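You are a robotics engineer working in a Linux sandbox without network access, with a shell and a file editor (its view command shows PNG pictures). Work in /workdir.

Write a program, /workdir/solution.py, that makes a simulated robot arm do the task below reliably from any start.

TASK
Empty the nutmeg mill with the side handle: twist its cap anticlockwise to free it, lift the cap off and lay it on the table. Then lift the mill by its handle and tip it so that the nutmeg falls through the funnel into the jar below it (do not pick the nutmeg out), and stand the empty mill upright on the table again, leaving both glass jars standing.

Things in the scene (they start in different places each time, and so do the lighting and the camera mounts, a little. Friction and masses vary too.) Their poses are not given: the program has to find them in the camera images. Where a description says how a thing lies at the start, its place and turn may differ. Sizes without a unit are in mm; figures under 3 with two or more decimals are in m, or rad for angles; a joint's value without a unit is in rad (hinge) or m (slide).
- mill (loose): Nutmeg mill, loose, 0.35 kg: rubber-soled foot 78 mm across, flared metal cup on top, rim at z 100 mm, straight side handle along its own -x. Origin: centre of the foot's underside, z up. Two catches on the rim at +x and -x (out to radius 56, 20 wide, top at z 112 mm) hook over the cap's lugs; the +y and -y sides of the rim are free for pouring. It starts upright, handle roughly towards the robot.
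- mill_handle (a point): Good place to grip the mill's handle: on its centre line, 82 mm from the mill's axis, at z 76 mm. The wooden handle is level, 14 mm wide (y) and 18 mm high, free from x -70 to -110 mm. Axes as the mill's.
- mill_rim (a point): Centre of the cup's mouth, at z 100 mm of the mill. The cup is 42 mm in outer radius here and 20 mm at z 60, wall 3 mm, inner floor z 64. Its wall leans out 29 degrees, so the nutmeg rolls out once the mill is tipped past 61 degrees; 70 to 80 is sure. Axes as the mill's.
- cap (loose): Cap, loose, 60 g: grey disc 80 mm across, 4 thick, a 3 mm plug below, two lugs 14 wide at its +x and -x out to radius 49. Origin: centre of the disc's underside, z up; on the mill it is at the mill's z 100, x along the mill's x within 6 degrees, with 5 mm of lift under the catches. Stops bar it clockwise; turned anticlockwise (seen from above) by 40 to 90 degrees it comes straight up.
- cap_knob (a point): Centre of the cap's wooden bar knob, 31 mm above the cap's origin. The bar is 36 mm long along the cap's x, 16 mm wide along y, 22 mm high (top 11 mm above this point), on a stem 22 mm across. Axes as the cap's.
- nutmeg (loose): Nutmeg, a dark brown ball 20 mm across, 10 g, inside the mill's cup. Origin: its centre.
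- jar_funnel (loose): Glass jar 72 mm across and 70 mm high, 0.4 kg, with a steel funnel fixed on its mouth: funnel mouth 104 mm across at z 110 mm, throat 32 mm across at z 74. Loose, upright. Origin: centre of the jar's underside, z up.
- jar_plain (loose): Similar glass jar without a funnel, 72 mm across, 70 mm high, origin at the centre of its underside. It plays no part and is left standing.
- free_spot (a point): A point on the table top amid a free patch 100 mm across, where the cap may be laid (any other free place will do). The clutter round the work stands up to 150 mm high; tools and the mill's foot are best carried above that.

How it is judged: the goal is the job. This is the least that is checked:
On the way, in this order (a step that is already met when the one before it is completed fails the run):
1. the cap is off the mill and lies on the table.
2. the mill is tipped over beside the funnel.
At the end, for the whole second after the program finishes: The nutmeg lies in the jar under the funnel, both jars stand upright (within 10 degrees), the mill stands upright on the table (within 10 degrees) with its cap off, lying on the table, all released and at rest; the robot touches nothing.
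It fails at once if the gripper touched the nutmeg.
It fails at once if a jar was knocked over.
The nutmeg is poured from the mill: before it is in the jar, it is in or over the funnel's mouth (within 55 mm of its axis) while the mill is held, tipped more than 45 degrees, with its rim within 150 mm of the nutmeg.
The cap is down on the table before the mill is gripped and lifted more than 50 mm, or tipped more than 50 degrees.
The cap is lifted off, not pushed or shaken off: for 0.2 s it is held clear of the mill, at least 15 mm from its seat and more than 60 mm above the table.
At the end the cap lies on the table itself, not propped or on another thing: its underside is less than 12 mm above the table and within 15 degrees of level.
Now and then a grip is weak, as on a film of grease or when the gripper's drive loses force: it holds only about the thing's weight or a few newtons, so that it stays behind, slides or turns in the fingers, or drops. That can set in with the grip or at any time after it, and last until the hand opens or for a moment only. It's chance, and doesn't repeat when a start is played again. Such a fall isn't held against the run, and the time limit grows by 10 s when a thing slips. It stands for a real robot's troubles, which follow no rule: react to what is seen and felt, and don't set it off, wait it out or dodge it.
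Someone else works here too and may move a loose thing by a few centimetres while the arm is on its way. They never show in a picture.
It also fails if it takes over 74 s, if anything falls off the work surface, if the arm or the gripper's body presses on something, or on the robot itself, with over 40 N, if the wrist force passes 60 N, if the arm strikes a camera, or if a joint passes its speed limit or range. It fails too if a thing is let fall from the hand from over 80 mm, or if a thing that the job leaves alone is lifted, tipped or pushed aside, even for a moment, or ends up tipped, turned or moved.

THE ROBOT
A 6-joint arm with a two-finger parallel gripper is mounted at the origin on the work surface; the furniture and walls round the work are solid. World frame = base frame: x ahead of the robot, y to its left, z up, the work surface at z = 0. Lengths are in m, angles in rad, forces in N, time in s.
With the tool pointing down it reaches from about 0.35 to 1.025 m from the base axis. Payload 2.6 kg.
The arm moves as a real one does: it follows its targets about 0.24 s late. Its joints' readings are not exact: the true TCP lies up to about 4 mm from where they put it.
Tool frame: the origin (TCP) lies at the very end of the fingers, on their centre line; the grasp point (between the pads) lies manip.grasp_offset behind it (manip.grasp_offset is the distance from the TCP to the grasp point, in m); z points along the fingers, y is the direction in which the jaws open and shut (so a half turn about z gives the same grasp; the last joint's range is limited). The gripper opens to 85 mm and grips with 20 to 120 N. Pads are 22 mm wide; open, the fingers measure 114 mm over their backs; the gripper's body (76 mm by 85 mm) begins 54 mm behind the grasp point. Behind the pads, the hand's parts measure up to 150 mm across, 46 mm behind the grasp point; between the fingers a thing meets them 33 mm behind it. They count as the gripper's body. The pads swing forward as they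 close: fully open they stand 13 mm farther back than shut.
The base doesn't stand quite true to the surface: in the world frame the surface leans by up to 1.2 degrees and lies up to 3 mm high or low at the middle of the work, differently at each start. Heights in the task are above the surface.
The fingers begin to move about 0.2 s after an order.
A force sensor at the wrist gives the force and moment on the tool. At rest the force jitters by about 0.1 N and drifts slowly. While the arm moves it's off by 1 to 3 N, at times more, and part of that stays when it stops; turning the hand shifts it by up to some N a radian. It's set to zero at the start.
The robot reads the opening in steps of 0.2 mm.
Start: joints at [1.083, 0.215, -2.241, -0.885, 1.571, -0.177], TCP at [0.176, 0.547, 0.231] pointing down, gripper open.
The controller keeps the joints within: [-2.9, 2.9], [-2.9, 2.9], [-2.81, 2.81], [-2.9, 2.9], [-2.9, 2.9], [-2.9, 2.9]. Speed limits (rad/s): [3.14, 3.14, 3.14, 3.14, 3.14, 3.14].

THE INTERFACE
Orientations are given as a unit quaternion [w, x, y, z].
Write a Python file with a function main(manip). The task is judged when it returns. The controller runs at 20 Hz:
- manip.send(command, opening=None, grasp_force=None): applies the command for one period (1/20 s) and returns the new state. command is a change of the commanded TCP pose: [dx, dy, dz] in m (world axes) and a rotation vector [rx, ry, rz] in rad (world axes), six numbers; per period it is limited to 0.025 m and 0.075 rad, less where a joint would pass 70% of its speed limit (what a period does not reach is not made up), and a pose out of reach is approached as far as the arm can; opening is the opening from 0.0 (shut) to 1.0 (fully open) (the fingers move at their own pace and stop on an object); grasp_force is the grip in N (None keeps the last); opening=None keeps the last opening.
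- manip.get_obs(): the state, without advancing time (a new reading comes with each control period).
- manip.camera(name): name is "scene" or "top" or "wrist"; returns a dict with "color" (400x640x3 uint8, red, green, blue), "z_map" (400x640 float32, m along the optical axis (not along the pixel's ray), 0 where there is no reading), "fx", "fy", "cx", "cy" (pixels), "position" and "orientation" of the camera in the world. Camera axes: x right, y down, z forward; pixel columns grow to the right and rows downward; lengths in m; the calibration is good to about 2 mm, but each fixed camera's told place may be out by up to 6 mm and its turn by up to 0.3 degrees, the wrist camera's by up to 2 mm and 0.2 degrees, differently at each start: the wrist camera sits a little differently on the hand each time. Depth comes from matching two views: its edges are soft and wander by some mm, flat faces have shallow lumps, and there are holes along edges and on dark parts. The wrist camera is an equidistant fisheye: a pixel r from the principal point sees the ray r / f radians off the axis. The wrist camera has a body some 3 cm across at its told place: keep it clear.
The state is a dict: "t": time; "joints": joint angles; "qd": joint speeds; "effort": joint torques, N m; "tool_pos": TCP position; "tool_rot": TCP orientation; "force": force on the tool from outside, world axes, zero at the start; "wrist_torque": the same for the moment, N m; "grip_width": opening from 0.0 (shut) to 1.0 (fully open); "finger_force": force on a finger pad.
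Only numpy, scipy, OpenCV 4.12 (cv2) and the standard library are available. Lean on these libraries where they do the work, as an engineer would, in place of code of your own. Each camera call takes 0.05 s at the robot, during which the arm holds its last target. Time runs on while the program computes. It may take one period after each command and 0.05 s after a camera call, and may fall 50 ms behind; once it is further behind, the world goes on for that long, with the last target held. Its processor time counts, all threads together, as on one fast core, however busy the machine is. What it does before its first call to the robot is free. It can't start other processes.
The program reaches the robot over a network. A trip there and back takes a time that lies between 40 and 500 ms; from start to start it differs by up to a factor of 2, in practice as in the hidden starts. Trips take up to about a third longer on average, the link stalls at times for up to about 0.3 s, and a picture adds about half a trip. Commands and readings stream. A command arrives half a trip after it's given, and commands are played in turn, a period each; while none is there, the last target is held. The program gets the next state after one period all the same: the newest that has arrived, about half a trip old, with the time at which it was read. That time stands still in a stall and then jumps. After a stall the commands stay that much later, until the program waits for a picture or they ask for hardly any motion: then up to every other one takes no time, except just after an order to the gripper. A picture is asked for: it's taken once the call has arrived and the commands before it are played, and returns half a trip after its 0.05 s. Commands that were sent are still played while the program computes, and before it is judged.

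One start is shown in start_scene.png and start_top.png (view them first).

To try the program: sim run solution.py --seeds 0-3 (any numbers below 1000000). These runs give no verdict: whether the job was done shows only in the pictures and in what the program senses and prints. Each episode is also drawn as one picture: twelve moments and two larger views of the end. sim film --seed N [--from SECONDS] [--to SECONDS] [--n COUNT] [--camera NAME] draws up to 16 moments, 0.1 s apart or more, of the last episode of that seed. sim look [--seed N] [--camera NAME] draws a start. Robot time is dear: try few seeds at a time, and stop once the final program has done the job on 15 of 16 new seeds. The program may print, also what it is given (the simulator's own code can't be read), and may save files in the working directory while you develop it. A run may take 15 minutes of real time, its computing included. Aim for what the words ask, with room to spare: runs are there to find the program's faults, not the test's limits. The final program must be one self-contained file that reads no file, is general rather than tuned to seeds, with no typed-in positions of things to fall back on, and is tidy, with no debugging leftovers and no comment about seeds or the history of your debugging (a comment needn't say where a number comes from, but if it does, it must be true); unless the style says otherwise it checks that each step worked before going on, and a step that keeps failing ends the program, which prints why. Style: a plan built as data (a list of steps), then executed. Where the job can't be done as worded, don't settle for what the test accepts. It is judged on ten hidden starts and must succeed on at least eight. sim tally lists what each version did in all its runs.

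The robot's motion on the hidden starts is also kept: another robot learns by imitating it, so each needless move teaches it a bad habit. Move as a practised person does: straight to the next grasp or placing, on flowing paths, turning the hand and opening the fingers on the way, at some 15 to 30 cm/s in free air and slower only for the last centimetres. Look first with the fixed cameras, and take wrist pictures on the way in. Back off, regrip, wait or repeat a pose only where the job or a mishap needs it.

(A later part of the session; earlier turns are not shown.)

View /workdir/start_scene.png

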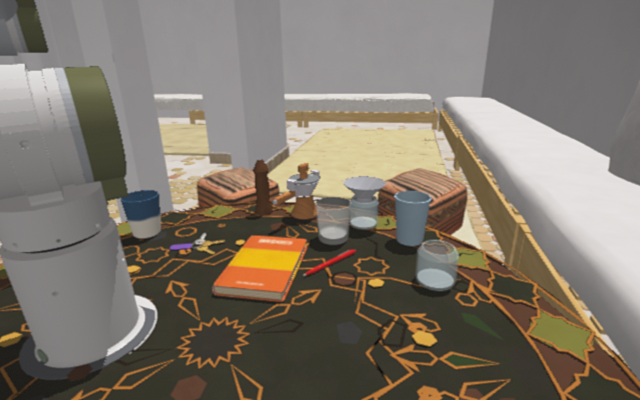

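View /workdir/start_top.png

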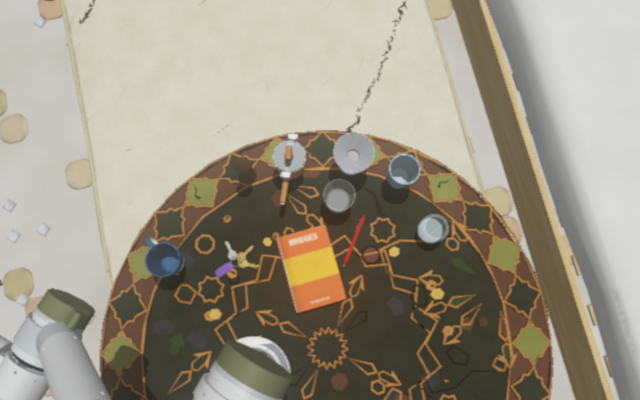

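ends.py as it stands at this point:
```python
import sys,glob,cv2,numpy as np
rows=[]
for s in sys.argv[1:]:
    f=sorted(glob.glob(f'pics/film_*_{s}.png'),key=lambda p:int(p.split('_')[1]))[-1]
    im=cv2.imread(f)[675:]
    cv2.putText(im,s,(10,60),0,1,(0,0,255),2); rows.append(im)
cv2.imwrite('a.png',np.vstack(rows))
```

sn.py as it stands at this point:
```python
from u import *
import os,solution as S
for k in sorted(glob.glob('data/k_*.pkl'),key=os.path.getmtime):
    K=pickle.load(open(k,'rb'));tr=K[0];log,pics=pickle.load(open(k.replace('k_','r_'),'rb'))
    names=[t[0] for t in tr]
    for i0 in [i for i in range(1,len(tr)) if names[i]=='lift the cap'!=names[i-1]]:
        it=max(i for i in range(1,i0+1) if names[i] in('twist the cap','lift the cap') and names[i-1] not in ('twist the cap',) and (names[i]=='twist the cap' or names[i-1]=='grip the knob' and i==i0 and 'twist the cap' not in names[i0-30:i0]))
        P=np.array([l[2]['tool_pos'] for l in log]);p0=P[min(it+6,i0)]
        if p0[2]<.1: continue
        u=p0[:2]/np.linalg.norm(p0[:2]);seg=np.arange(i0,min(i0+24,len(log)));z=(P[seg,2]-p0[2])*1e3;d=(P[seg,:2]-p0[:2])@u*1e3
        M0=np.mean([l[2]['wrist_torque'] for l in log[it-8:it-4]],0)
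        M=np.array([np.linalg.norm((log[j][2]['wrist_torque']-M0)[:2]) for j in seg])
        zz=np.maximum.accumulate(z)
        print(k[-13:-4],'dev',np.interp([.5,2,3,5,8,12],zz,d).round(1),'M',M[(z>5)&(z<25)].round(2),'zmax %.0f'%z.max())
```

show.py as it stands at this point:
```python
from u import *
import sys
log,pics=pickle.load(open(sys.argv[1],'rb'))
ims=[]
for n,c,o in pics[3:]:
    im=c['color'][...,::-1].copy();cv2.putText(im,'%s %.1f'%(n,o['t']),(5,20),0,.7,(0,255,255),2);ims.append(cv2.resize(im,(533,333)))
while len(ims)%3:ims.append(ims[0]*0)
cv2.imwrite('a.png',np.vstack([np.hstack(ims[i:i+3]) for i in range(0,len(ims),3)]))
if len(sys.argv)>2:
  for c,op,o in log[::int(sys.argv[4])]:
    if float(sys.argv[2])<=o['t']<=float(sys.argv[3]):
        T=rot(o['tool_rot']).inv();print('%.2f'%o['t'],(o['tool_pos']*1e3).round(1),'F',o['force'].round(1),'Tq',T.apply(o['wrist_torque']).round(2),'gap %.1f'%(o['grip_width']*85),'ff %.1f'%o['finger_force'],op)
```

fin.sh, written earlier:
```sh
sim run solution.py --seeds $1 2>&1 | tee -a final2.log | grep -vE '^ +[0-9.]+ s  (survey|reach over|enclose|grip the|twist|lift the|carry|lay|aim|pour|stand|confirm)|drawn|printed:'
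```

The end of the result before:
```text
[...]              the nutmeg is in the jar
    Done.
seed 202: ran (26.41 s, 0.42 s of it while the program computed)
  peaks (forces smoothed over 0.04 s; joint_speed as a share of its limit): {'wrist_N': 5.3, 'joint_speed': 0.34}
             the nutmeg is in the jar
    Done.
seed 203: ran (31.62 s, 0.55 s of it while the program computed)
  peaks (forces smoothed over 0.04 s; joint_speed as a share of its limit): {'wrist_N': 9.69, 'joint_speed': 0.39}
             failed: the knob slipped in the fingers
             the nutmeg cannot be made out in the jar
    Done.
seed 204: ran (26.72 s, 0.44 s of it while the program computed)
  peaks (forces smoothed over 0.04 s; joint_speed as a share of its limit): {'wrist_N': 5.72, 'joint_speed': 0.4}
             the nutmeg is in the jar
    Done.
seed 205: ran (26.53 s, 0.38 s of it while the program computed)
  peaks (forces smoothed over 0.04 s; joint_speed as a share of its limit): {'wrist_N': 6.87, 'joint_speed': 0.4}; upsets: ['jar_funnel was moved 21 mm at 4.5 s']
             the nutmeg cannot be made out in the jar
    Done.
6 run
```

```bash
cd /workdir && python3 ends.py 200 201 202; cp a.png e1.png; python3 ends.py 203 204 205; cp a.png e2.png; grep -A26 '^seed 203: ran' final2.log
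```

View /workdir/e1.png

View /workdir/e2.png

```text
seed 203: ran (31.62 s, 0.55 s of it while the program computed)
  peaks (forces smoothed over 0.04 s; joint_speed as a share of its limit): {'wrist_N': 9.69, 'joint_speed': 0.39}
  printed:
      0.0 s  survey
      0.3 s  reach over the knob
      3.5 s  enclose the knob
      5.4 s  twist the cap
      6.6 s  grip the knob
      6.9 s  lift the cap
             failed: the knob slipped in the fingers
      9.3 s  reach over the knob
      9.8 s  enclose the knob
     11.4 s  twist the cap
     12.1 s  grip the knob
     12.4 s  lift the cap
     13.4 s  carry the cap
     14.4 s  lay the cap down
     17.0 s  reach over the handle
     18.1 s  grip the handle
     20.1 s  lift the mill
     21.3 s  carry it to the funnel
     22.7 s  aim
     23.3 s  pour
     25.0 s  carry it back
     26.8 s  stand it down
     29.3 s  confirm
             the nutmeg cannot be made out in the jar
```

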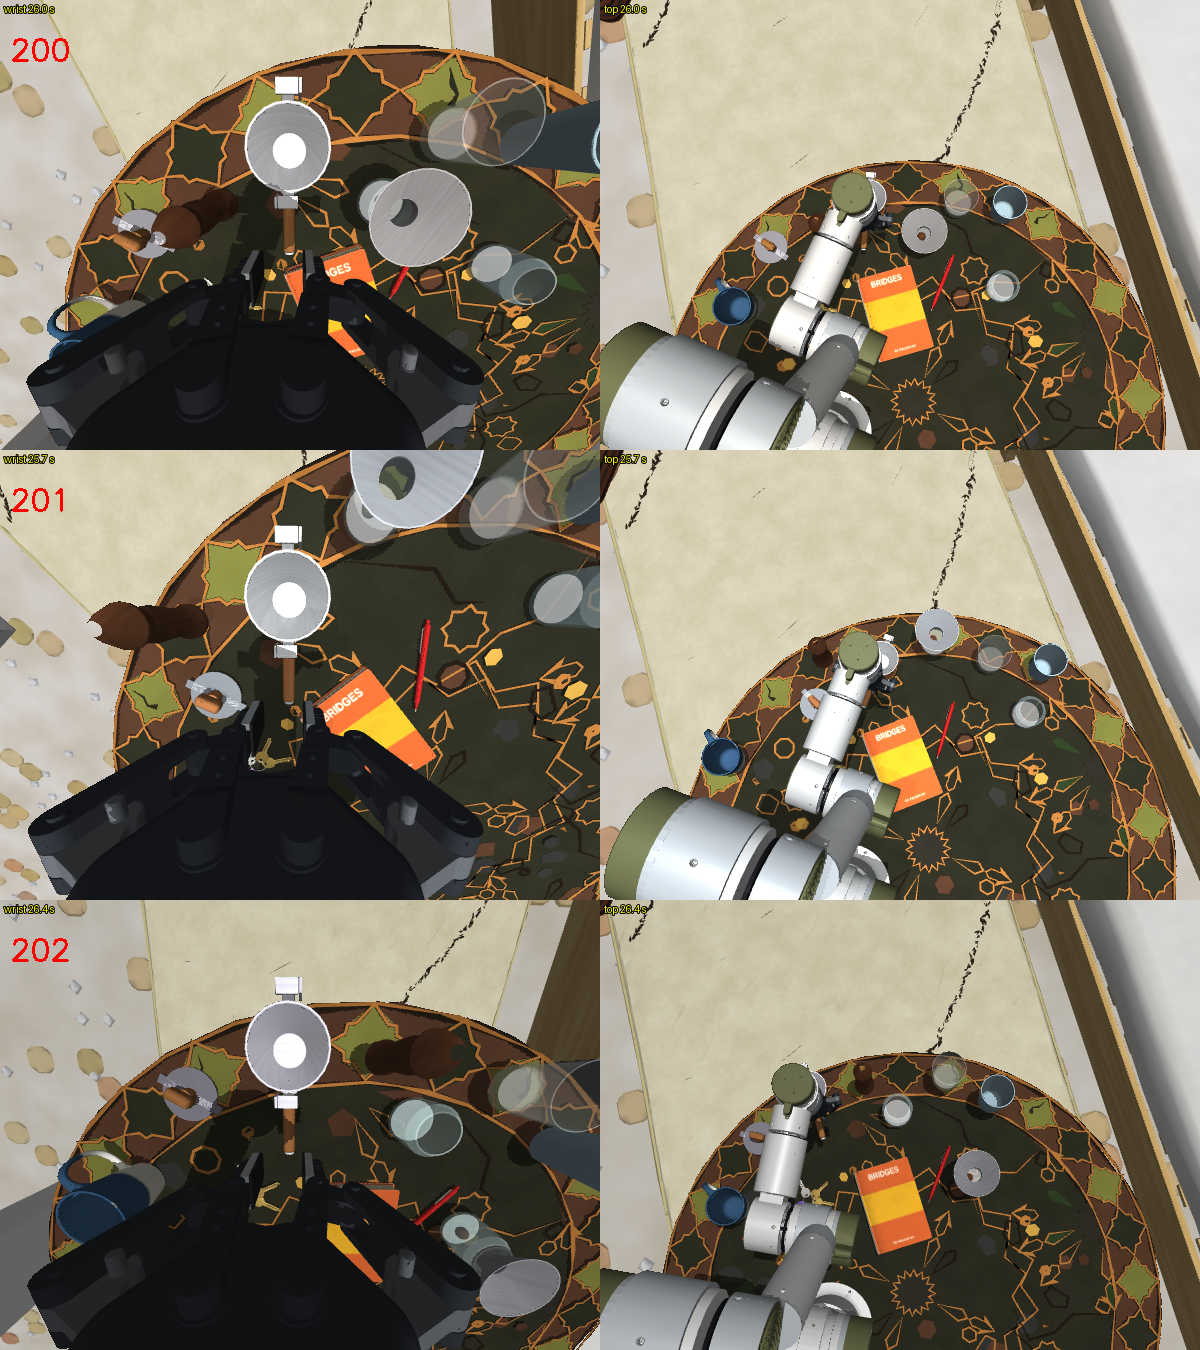

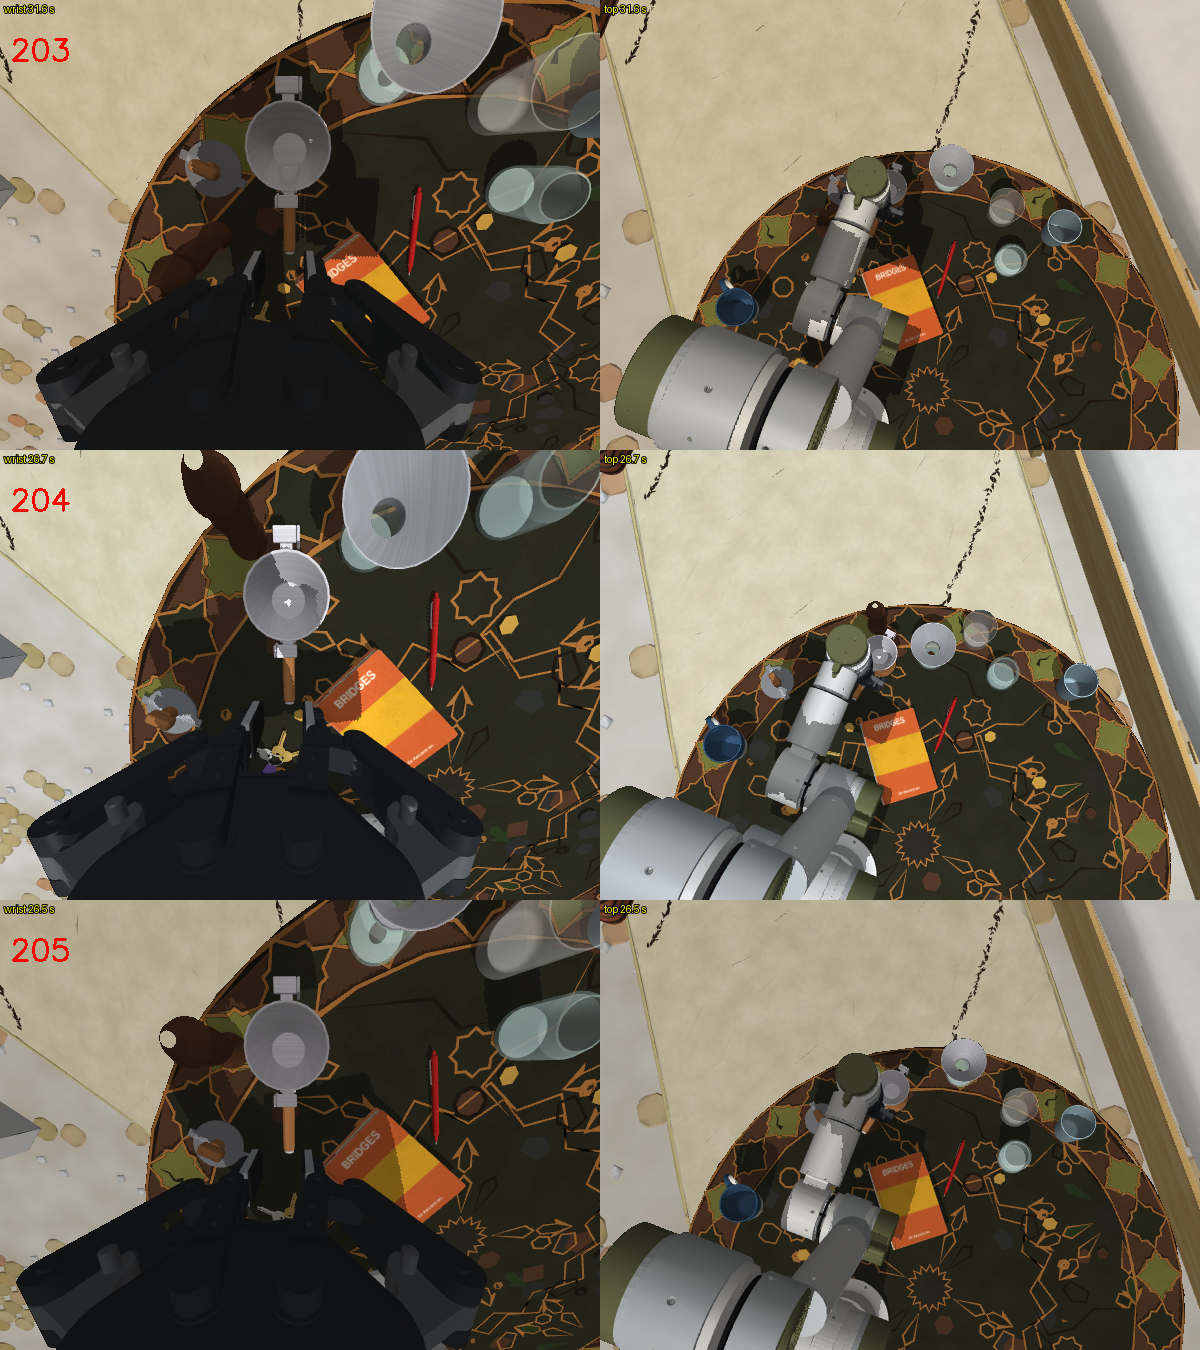

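```bash
cd /workdir && python3 - <<'E'
import cv2,numpy as np
a=cv2.imread('e1.png');b=cv2.imread('e2.png')
z=lambda im,x,y:cv2.resize(im[max(y-45,0):max(y-45,0)+90,x-45:x+45],(300,300),interpolation=cv2.INTER_CUBIC)
cv2.imwrite('b.png',np.vstack([np.hstack([z(a,380,505),z(b,390,70),z(b,372,535),z(b,380,945)]),np.hstack([z(a,937,632),z(b,951,167),z(b,933,645),z(b,963,1062)])]))
E
sh fin.sh 206-210
```

View /workdir/b.png

```text
seed 206: ran (30.48 s, 0.24 s of it while the program computed)
  peaks (forces smoothed over 0.04 s; joint_speed as a share of its limit): {'wrist_N': 5.79, 'joint_speed': 0.4}; upsets: ['jar_funnel was moved 22 mm at 23.2 s']
             failed: the grip on the handle has given way
             the nutmeg is in the jar
    Done.
seed 207: ran (32.87 s, 0.35 s of it while the program computed)
  peaks (forces smoothed over 0.04 s; joint_speed as a share of its limit): {'wrist_N': 7.49, 'joint_speed': 0.4}; upsets: ['jar_funnel was moved 16 mm at 21.9 s']
             failed: the knob slipped in the fingers
             the nutmeg is in the jar
    Done.
seed 208: ran (26.99 s, 0.17 s of it while the program computed)
  peaks (forces smoothed over 0.04 s; joint_speed as a share of its limit): {'wrist_N': 11.3, 'joint_speed': 0.39}
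             the nutmeg is in the jar
    Done.
seed 209: ran (25.67 s, 0.12 s of it while the program computed)
  peaks (forces smoothed over 0.04 s; joint_speed as a share of its limit): {'wrist_N': 5.99, 'joint_speed': 0.4}
             the nutmeg is in the jar
    Done.
seed 210: ran (25.85 s, 0.4 s of it while the program computed)
  peaks (forces smoothed over 0.04 s; joint_speed as a share of its limit): {'wrist_N': 6.14, 'joint_speed': 0.35}; upsets: ['jar_funnel was moved 23 mm at 4.2 s']
             the nutmeg is in the jar
    Done.
5 run
```

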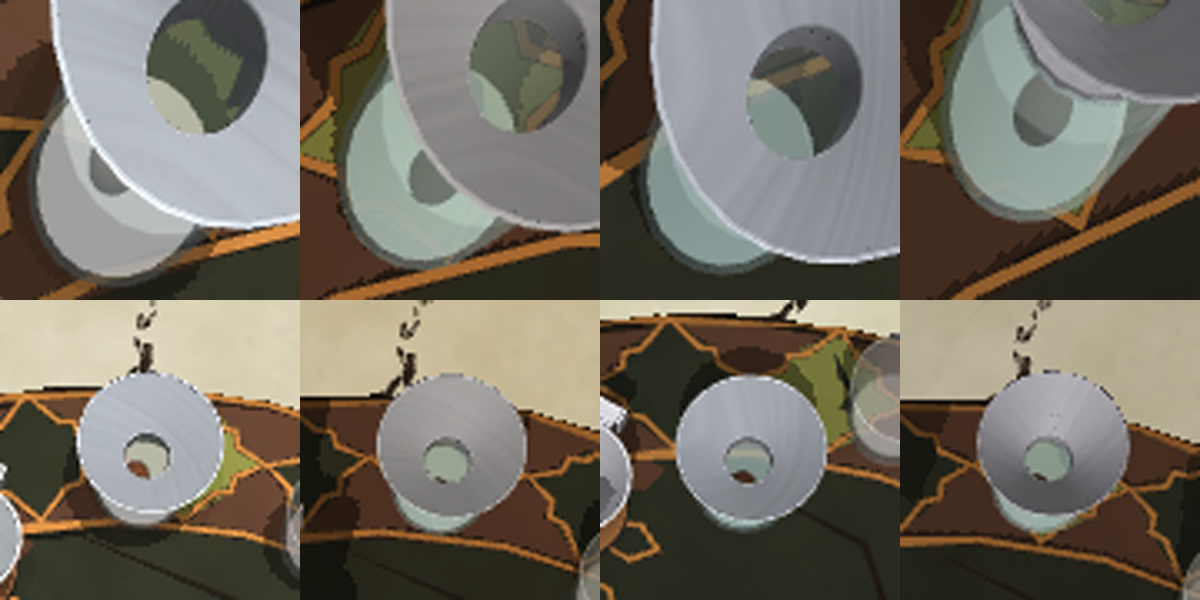

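```bash
cd /workdir && cat solution.py probe_tail.txt wrap.txt > probe.py && sim run probe.py --seeds 203,207 | tee p.log | grep -v before; python3 sn.py | tail -3; sh fin.sh 211-215; python3 ends.py 206 207 208; cp a.png e1.png; python3 ends.py 209 210 211; cp a.png e2.png; python3 ends.py 212 213; cp a.png e3.png; python3 ends.py 214 215
```

```text
seed 203: ran (9.45 s, 0.07 s of it while the program computed)
  peaks (forces smoothed over 0.04 s; joint_speed as a share of its limit): {'wrist_N': 2.53, 'joint_speed': 0.35}
  printed:
      0.0 s  survey
      0.3 s  reach over the knob
      3.5 s  enclose the knob
      5.4 s  twist the cap
      6.5 s  grip the knob
      6.8 s  lift the cap
      7.8 s  carry the cap
    mill [ 0.53287209 -0.12634776] -23.957672384655968 funnel [ 0.57015391 -0.27293803]
    Stopped: probe.
    end 7.8167
    data/r_222340506.pkl
seed 207: ran (8.71 s, 0.05 s of it while the program computed)
  peaks (forces smoothed over 0.04 s; joint_speed as a share of its limit): {'wrist_N': 5.33, 'joint_speed': 0.34}
  printed:
      0.0 s  survey
      0.3 s  reach over the knob
      3.1 s  enclose the knob
      4.5 s  twist the cap
      5.7 s  grip the knob
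      6.0 s  lift the cap
      7.0 s  carry the cap
    mill [0.50265675 0.04224513] -12.531160564286726 funnel [ 0.31559398 -0.36530876]
    Stopped: probe.
    end 7.05
    data/r_222331279.pkl
seed 203 drawn, picture: /workdir/pics/film_75_203.png
seed 207 drawn, picture: /workdir/pics/film_75_207.png
2 run
221872349 dev [-0.3 -0.7 -0.9 -1.3 -2.  -0.9] M [0.03 0.01 0.03 0.03 0.03 0.03 0.03 0.02 0.04 0.04 0.04 0.04 0.03 0.02] zmax 26
222331279 dev [-1.5 -1.5 -1.3 -0.8 -0.1  0.8] M [0.02 0.01 0.01 0.02 0.01 0.02 0.01 0.01 0.02] zmax 17
222340506 dev [-1.7 -1.4 -1.2 -0.8 -0.1  0.7] M [0.04 0.02 0.03 0.03 0.02 0.03 0.03 0.03] zmax 18
seed 211: ran (26.33 s, 0.44 s of it while the program computed)
  peaks (forces smoothed over 0.04 s; joint_speed as a share of its limit): {'wrist_N': 6.27, 'joint_speed': 0.39}
             the nutmeg is in the jar
    Done.
seed 212: ran (37.08 s, 0.35 s of it while the program computed)
  peaks (forces smoothed over 0.04 s; joint_speed as a share of its limit): {'wrist_N': 5.88, 'joint_speed': 0.43}
             failed: the grip on the handle has given way
             failed: the grip on the handle has given way
             the nutmeg is in the jar
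    Done.
seed 213: ran (26.02 s, 0.47 s of it while the program computed)
  peaks (forces smoothed over 0.04 s; joint_speed as a share of its limit): {'wrist_N': 6.98, 'joint_speed': 0.4}
             the nutmeg is in the jar
    Done.
seed 214: ran (28.23 s, 0.5 s of it while the program computed)
  peaks (forces smoothed over 0.04 s; joint_speed as a share of its limit): {'wrist_N': 6.27, 'joint_speed': 0.38}; upsets: ['jar_funnel was moved 24 mm at 18.1 s']
             the nutmeg is in the jar
    Done.
seed 215: ran (31.35 s, 0.18 s of it while the program computed)
  peaks (forces smoothed over 0.04 s; joint_speed as a share of its limit): {'wrist_N': 9.65, 'joint_speed': 0.39}; upsets: ['jar_funnel was moved 25 mm at 18.0 s']
             failed: the knob slipped in the fingers
             the nutmeg is in the jar
    Done.
5 run
```

View /workdir/e1.png

View /workdir/e2.png

View /workdir/e3.png

View /workdir/a.png

```bash
cd /workdir && sim tally | tail -10; grep -n -i 'seed\|DBG\|open(' solution.py; awk 'length>120' solution.py | wc -l
```

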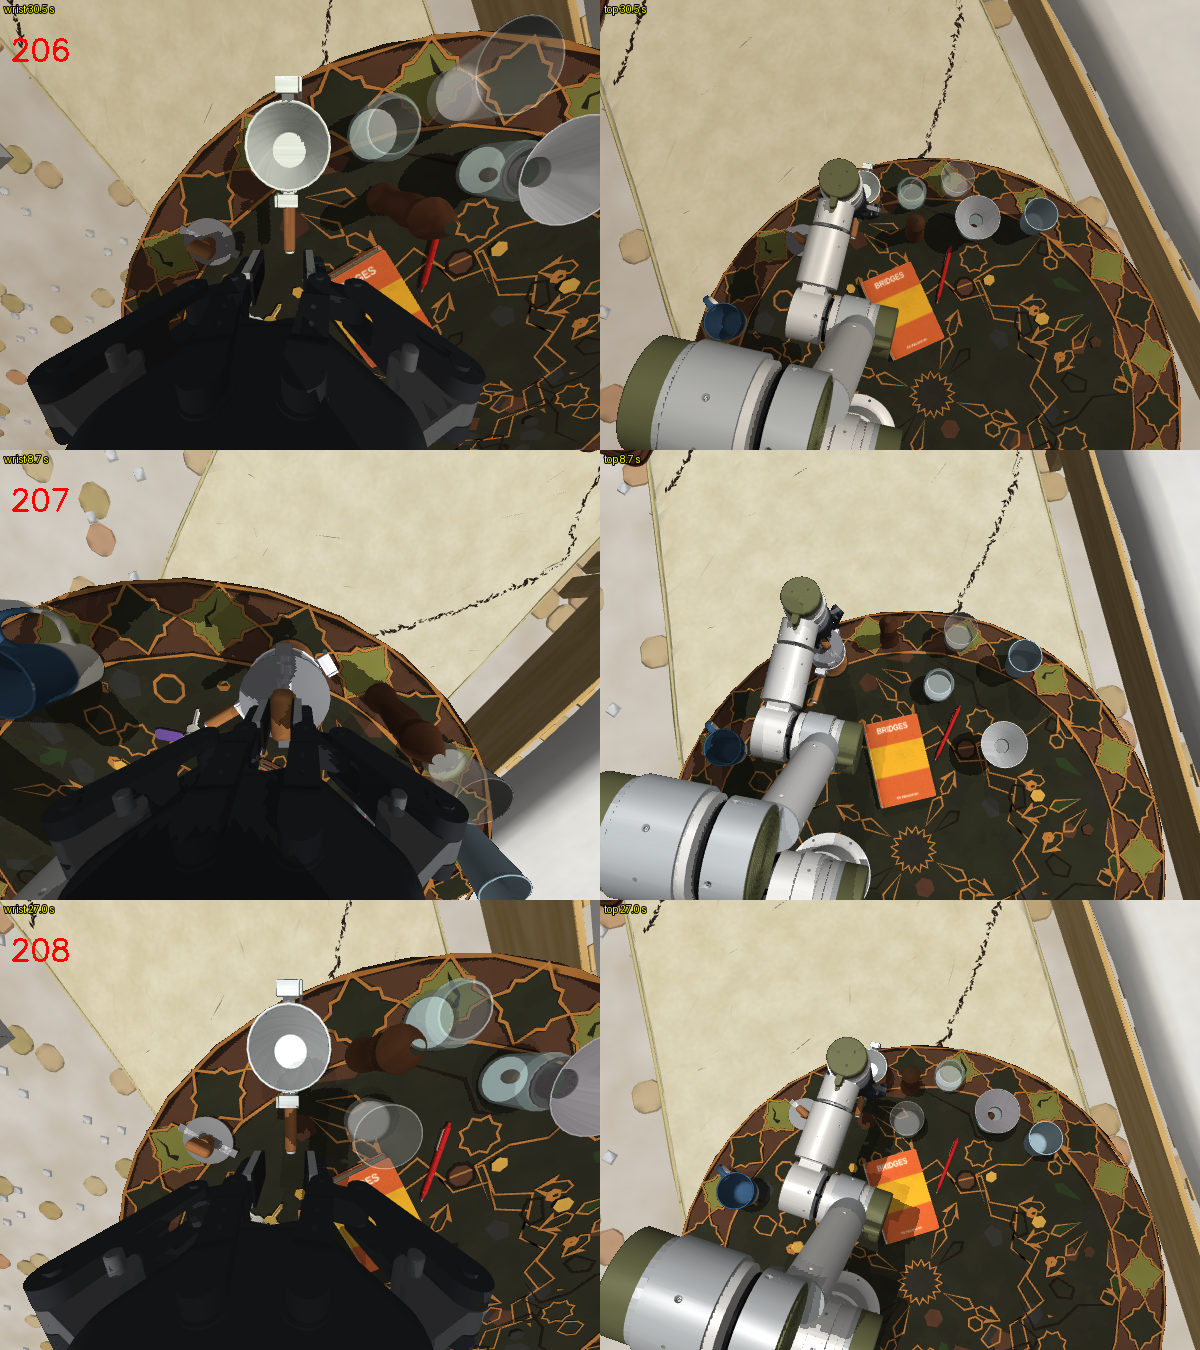

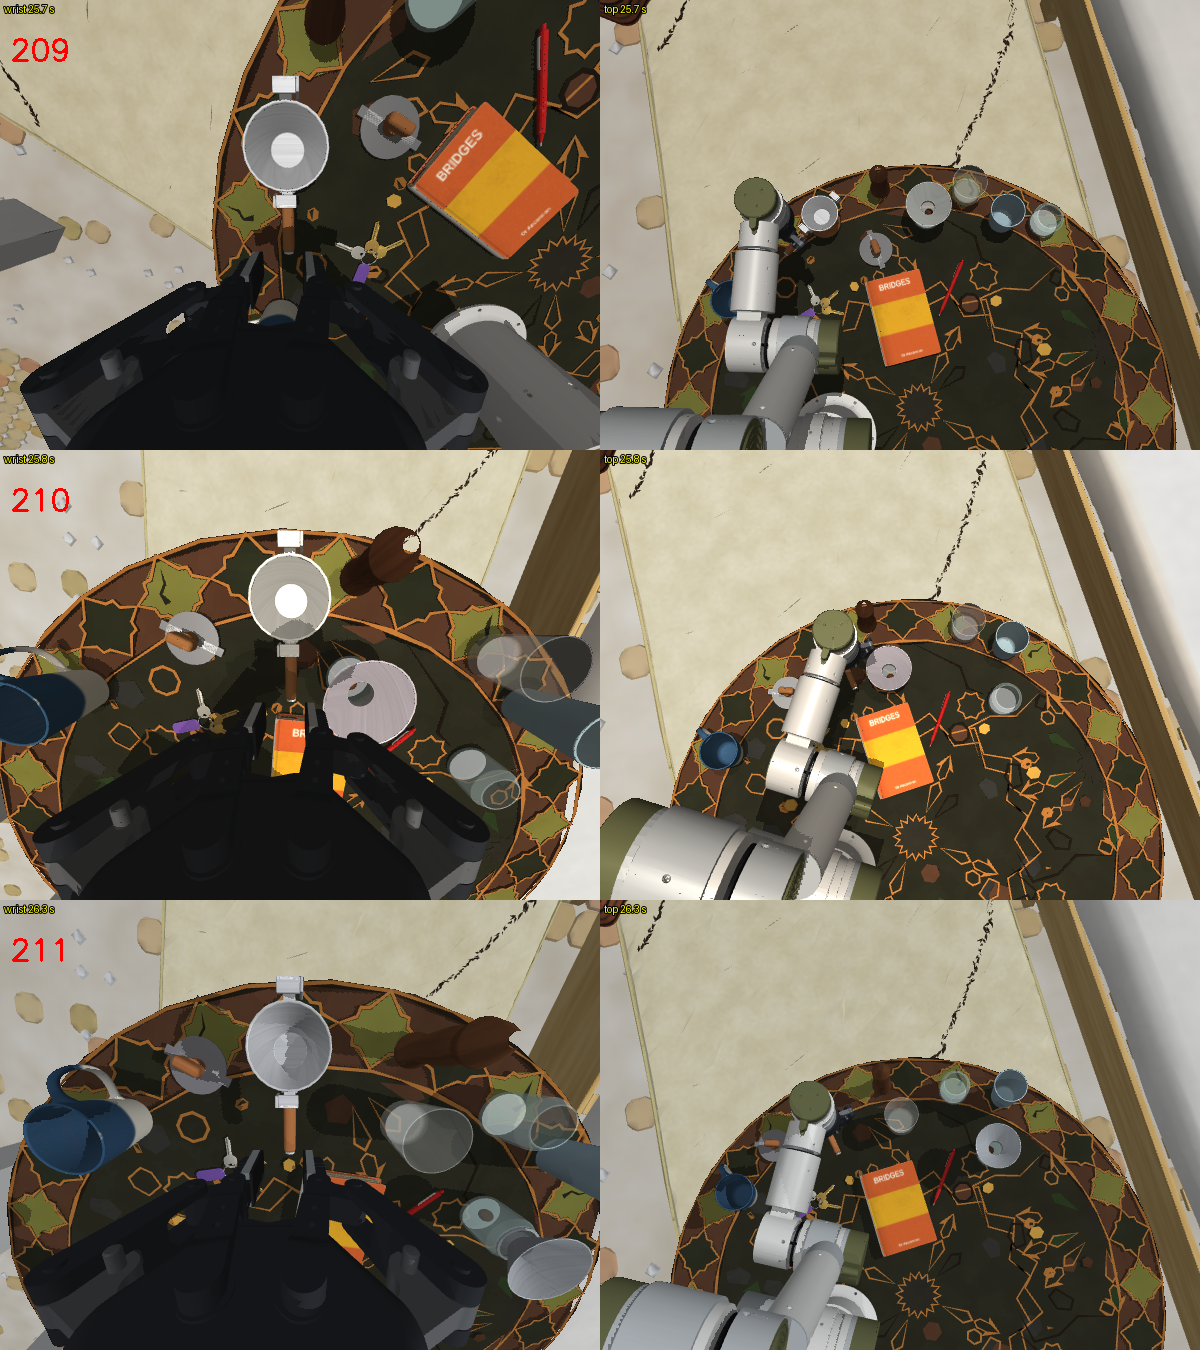

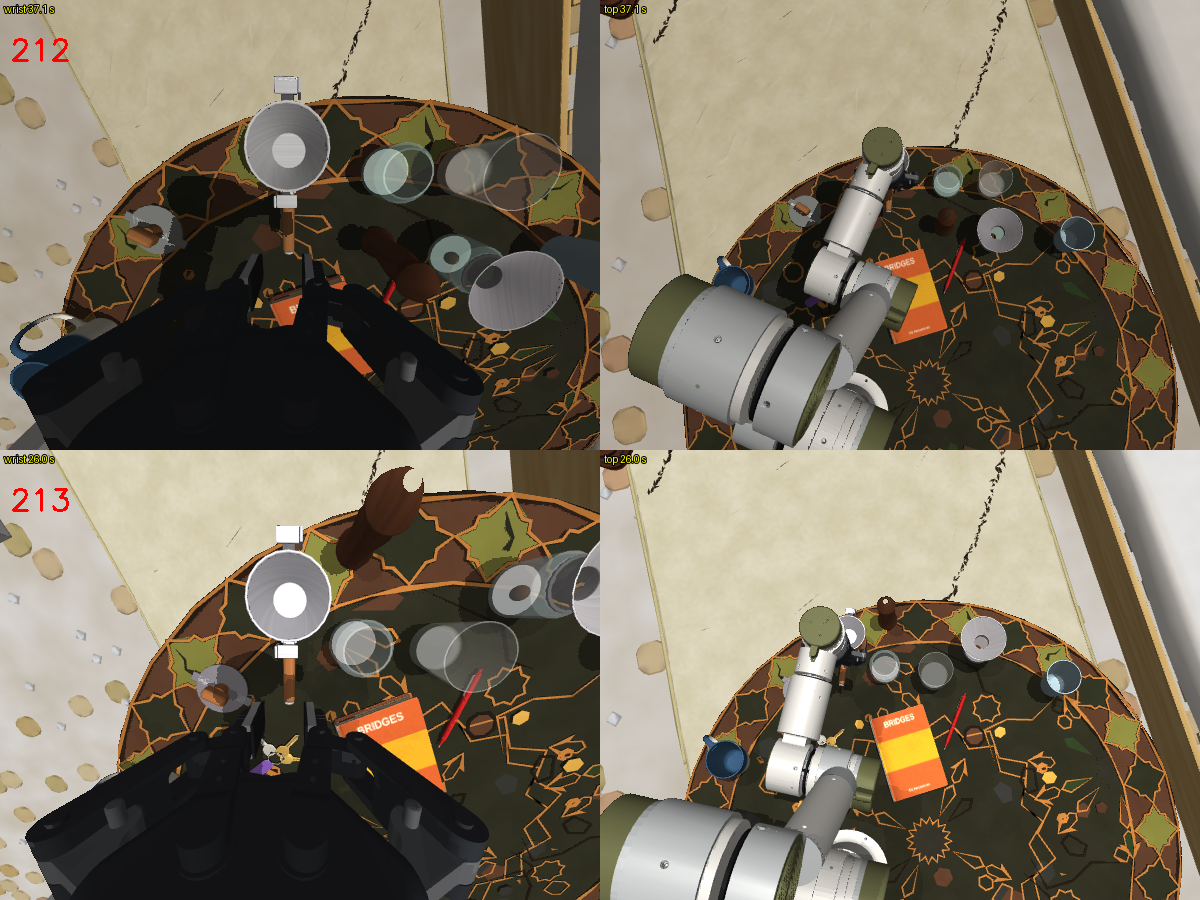

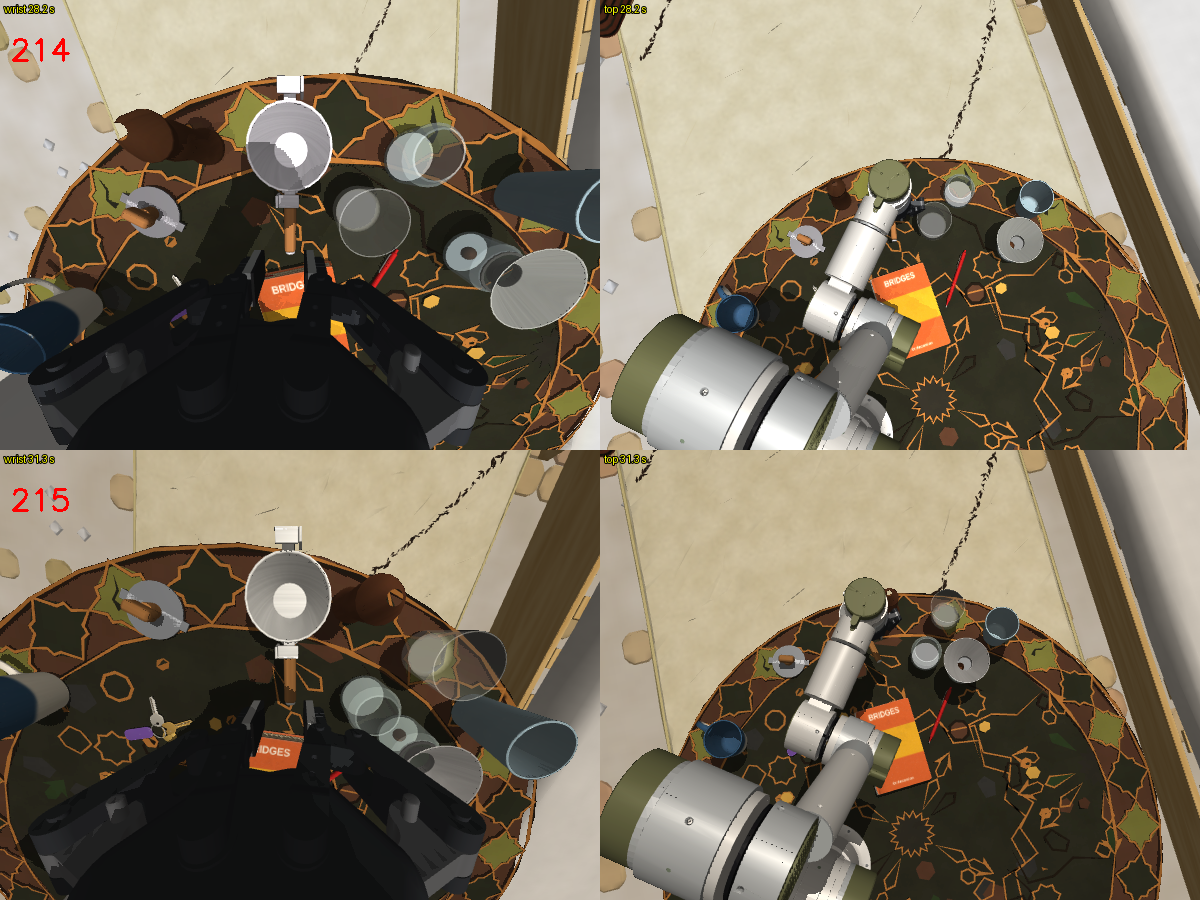

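```text
version 16, dev.py: 2 runs, on seeds 4,19; peak wrist force 10 N, highest fall 49 mm, largest shift of a thing to be left alone 0 mm
version 17, solution.py: 16 runs, on seeds 100-115; peak wrist force 48 N, highest fall 60 mm, largest shift of a thing to be left alone 0 mm
version 18, probe.py: 1 runs, on seeds 115; peak wrist force 10 N, highest fall 0 mm, largest shift of a thing to be left alone 0 mm
version 19, probe.py: 1 runs, on seeds 115; peak wrist force 10 N, highest fall 0 mm, largest shift of a thing to be left alone 0 mm
version 20, probe.py: 2 runs, on seeds 113,115; peak wrist force 10 N, highest fall 0 mm, largest shift of a thing to be left alone 0 mm
version 21, dev.py: 1 runs, on seeds 115; peak wrist force 5 N, highest fall 939 mm, largest shift of a thing to be left alone 0 mm
version 22, probe.py: 3 runs, on seeds 1,113,115; peak wrist force 5 N, highest fall 0 mm, largest shift of a thing to be left alone 0 mm
version 23, probe.py: 1 runs, on seeds 115; peak wrist force 24 N, highest fall 45 mm, largest shift of a thing to be left alone 0 mm
version 24, solution.py as it stands: 16 runs, on seeds 200-215; peak wrist force 11 N, highest fall 58 mm, largest shift of a thing to be left alone 0 mm
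version 25, probe.py: 2 runs, on seeds 203,207; peak wrist force 5 N, highest fall 0 mm, largest shift of a thing to be left alone 0 mm
0
```

```bash
cd /workdir && ls pics/film_*_207.png; python3 show.py data/r_222331279.pkl 5.7 9 1; sim film --seed 207 --from 6.0 --to 8.6 --n 12 --camera wrist; grep -A14 '^seed 207: ran' final2.log;  grep -A14 '^seed 215: ran' final2.log; python3 - <<'E'
import cv2,glob,numpy as np
f=sorted(glob.glob('pics/film_*_207.png'))
cv2.imwrite('e1.png',np.vstack([cv2.imread(f[0])[675:],cv2.imread('pics/film_75_203.png')[675:]]))
E
```

View /workdir/e1.png

View /workdir/pics/part_9_207.png

```text
pics/film_73_207.png
pics/film_75_207.png
5.73 [505.4  42.6 133.3] F [ 0.4 -0.8 -0.3] Tq [-0.04  0.02 -0.  ] gap 18.7 ff 0.2 0.0
5.78 [505.4  42.6 133.3] F [ 0.1 -0.3 -0.6] Tq [-0.03  0.01 -0.01] gap 18.7 ff 0.2 0.0
5.83 [505.4  42.6 133.3] F [ 0.1 -0.5 -0.6] Tq [-0.04  0.01 -0.  ] gap 18.7 ff 0.2 0.0
5.88 [505.4  42.6 133.3] F [ 0.4 -0.1 -0.1] Tq [-0.03  0.    0.  ] gap 18.7 ff 0.2 0.0
5.93 [505.4  42.6 133.3] F [ 0.7 -0.2 -0.6] Tq [-0.04  0.01 -0.01] gap 18.7 ff 0.2 0.0
5.99 [505.5  42.6 133.5] F [ 0.5  0.1 -0. ] Tq [-0.06  0.04 -0.  ] gap 15.3 ff 22.0 0.0
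6.03 [505.5  42.6 133.4] F [ 0.1 -0.3 -0.7] Tq [-0.04  0.01 -0.  ] gap 15.3 ff 22.0 0.0
6.09 [505.5  42.5 133.4] F [-0.7 -0.4  0.4] Tq [-0.04 -0.03 -0.  ] gap 15.3 ff 22.3 0.0
6.14 [505.5  42.6 133.4] F [-0.3 -0.3 -0.3] Tq [-0.04 -0.02  0.01] gap 15.3 ff 22.2 0.0
6.18 [505.5  42.6 133.4] F [-0.4 -0.1  0.7] Tq [-0.04 -0.03  0.01] gap 15.3 ff 22.3 0.0
6.22 [505.5  42.5 133.4] F [-0.8 -0.5  2.1] Tq [-0.06 -0.05  0.03] gap 15.3 ff 22.4 0.0
6.28 [505.4  42.5 133.4] F [-0.2 -0.6  5.7] Tq [-0.15  0.01  0.05] gap 15.3 ff 22.9 0.0
6.33 [505.1  42.5 133.4] F [ 0.9 -0.7  3.7] Tq [-0.3   0.16 -0.01] gap 15.3 ff 22.6 0.0
6.38 [504.3  42.7 133.5] F [ 0.4 -0.3  1.2] Tq [-0.19  0.09  0.  ] gap 15.3 ff 22.3 0.0
6.43 [503.5  42.8 134.1] F [-0.8 -0.4 -1.8] Tq [-0.01 -0.01 -0.01] gap 15.3 ff 22.1 0.0
6.60 [505.6  42.6 142.7] F [ 0.5  0.3 -0.6] Tq [-0.03  0.01  0.  ] gap 15.3 ff 22.1 0.0
6.70 [506.5  42.5 146.6] F [-0.1 -0.1 -0.6] Tq [-0.03  0.01 -0.01] gap 15.3 ff 22.1 0.0
6.76 [506.5  42.5 147.6] F [-0.4 -0.3 -1.1] Tq [-0.03  0.01 -0.  ] gap 15.3 ff 22.1 0.0
6.80 [506.5  42.5 148. ] F [-0.3 -0.1 -1. ] Tq [-0.02  0.01 -0.01] gap 15.3 ff 22.1 0.0
6.84 [506.4  42.5 148.3] F [-0.4  0.  -1. ] Tq [-0.02  0.    0.01] gap 15.3 ff 22.1 0.0
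6.90 [506.4  42.5 149. ] F [-0.4  0.  -0.9] Tq [-0.02  0.01  0.  ] gap 15.3 ff 22.1 0.0
6.96 [506.5  42.5 149.6] F [-0.3 -0.3 -1.1] Tq [-0.03  0.01 -0.01] gap 15.3 ff 22.1 0.0
7.00 [506.4  42.5 150.1] F [-0.3 -0.2 -1.3] Tq [-0.03  0.01  0.  ] gap 15.3 ff 22.1 0.0
7.05 [506.3  42.5 150.8] F [-0.1 -0.3 -1.5] Tq [-0.04  0.01 -0.01] gap 15.3 ff 22.1 0.0
picture: /workdir/pics/part_9_207.png
seed 207: ran (32.87 s, 0.35 s of it while the program computed)
  peaks (forces smoothed over 0.04 s; joint_speed as a share of its limit): {'wrist_N': 7.49, 'joint_speed': 0.4}; upsets: ['jar_funnel was moved 16 mm at 21.9 s']
  printed:
      0.0 s  survey
      0.3 s  reach over the knob
      3.1 s  enclose the knob
      4.6 s  twist the cap
      5.7 s  grip the knob
      6.0 s  lift the cap
             failed: the knob slipped in the fingers
      8.7 s  reach over the knob
      9.1 s  enclose the knob
     10.5 s  twist the cap
     10.9 s  grip the knob
     11.2 s  lift the cap
seed 215: ran (31.35 s, 0.18 s of it while the program computed)
  peaks (forces smoothed over 0.04 s; joint_speed as a share of its limit): {'wrist_N': 9.65, 'joint_speed': 0.39}; upsets: ['jar_funnel was moved 25 mm at 18.0 s']
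  printed:
      0.0 s  survey
      0.2 s  reach over the knob
      3.4 s  enclose the knob
      4.8 s  twist the cap
      5.8 s  grip the knob
      6.2 s  lift the cap
             failed: the knob slipped in the fingers
      8.8 s  reach over the knob
      9.2 s  enclose the knob
     10.6 s  twist the cap
     10.9 s  grip the knob
     11.2 s  lift the cap
```

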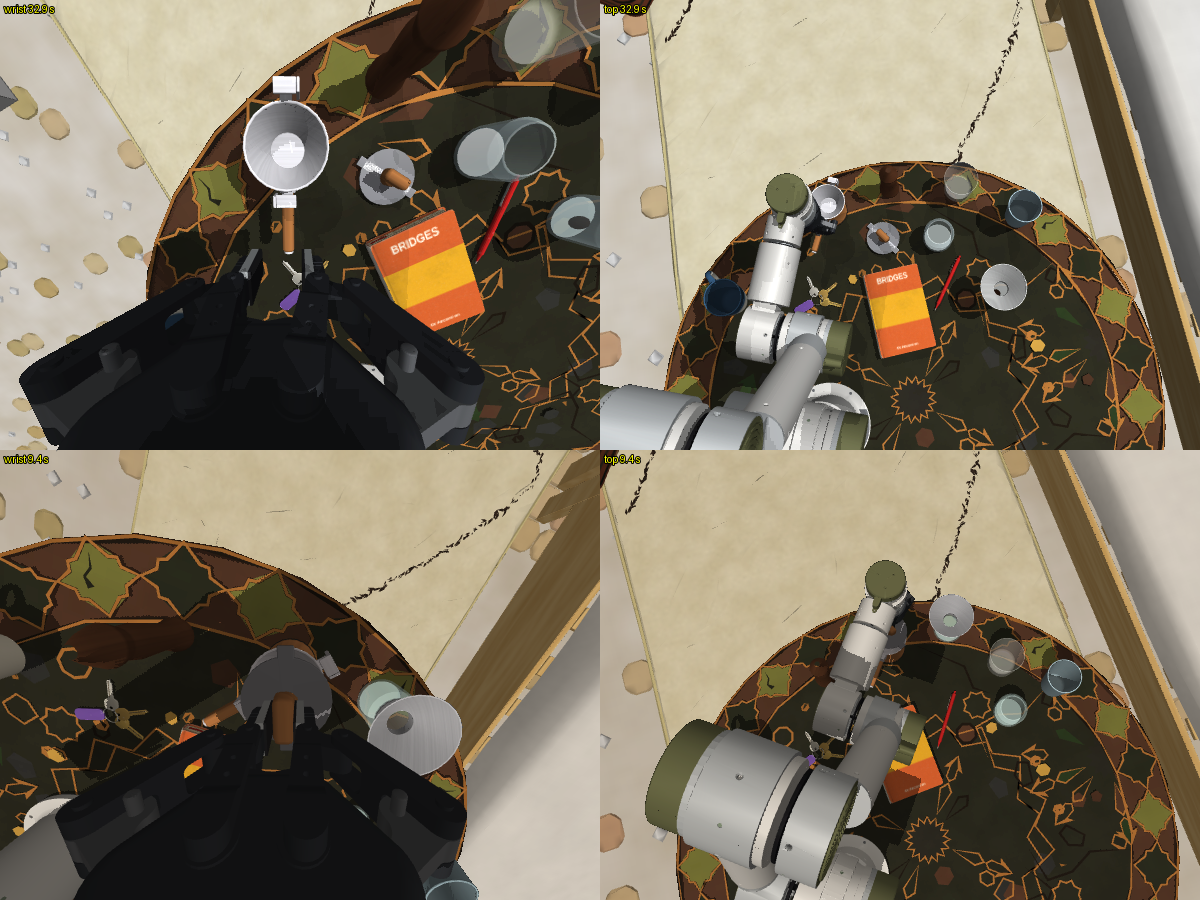

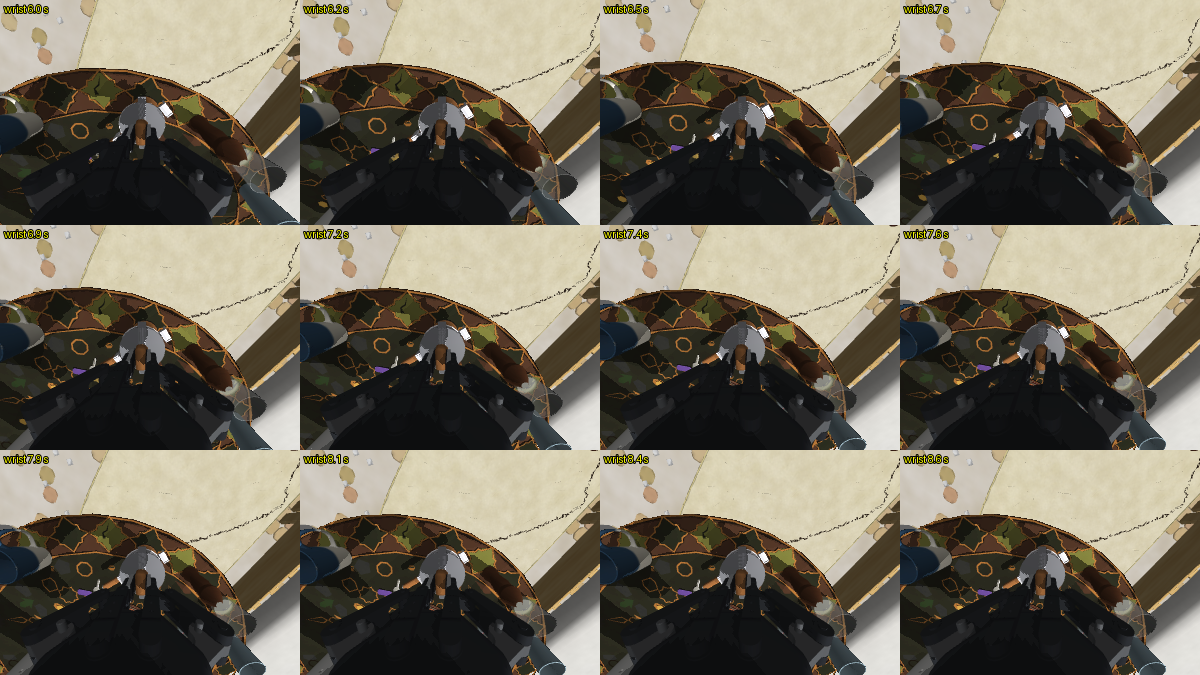

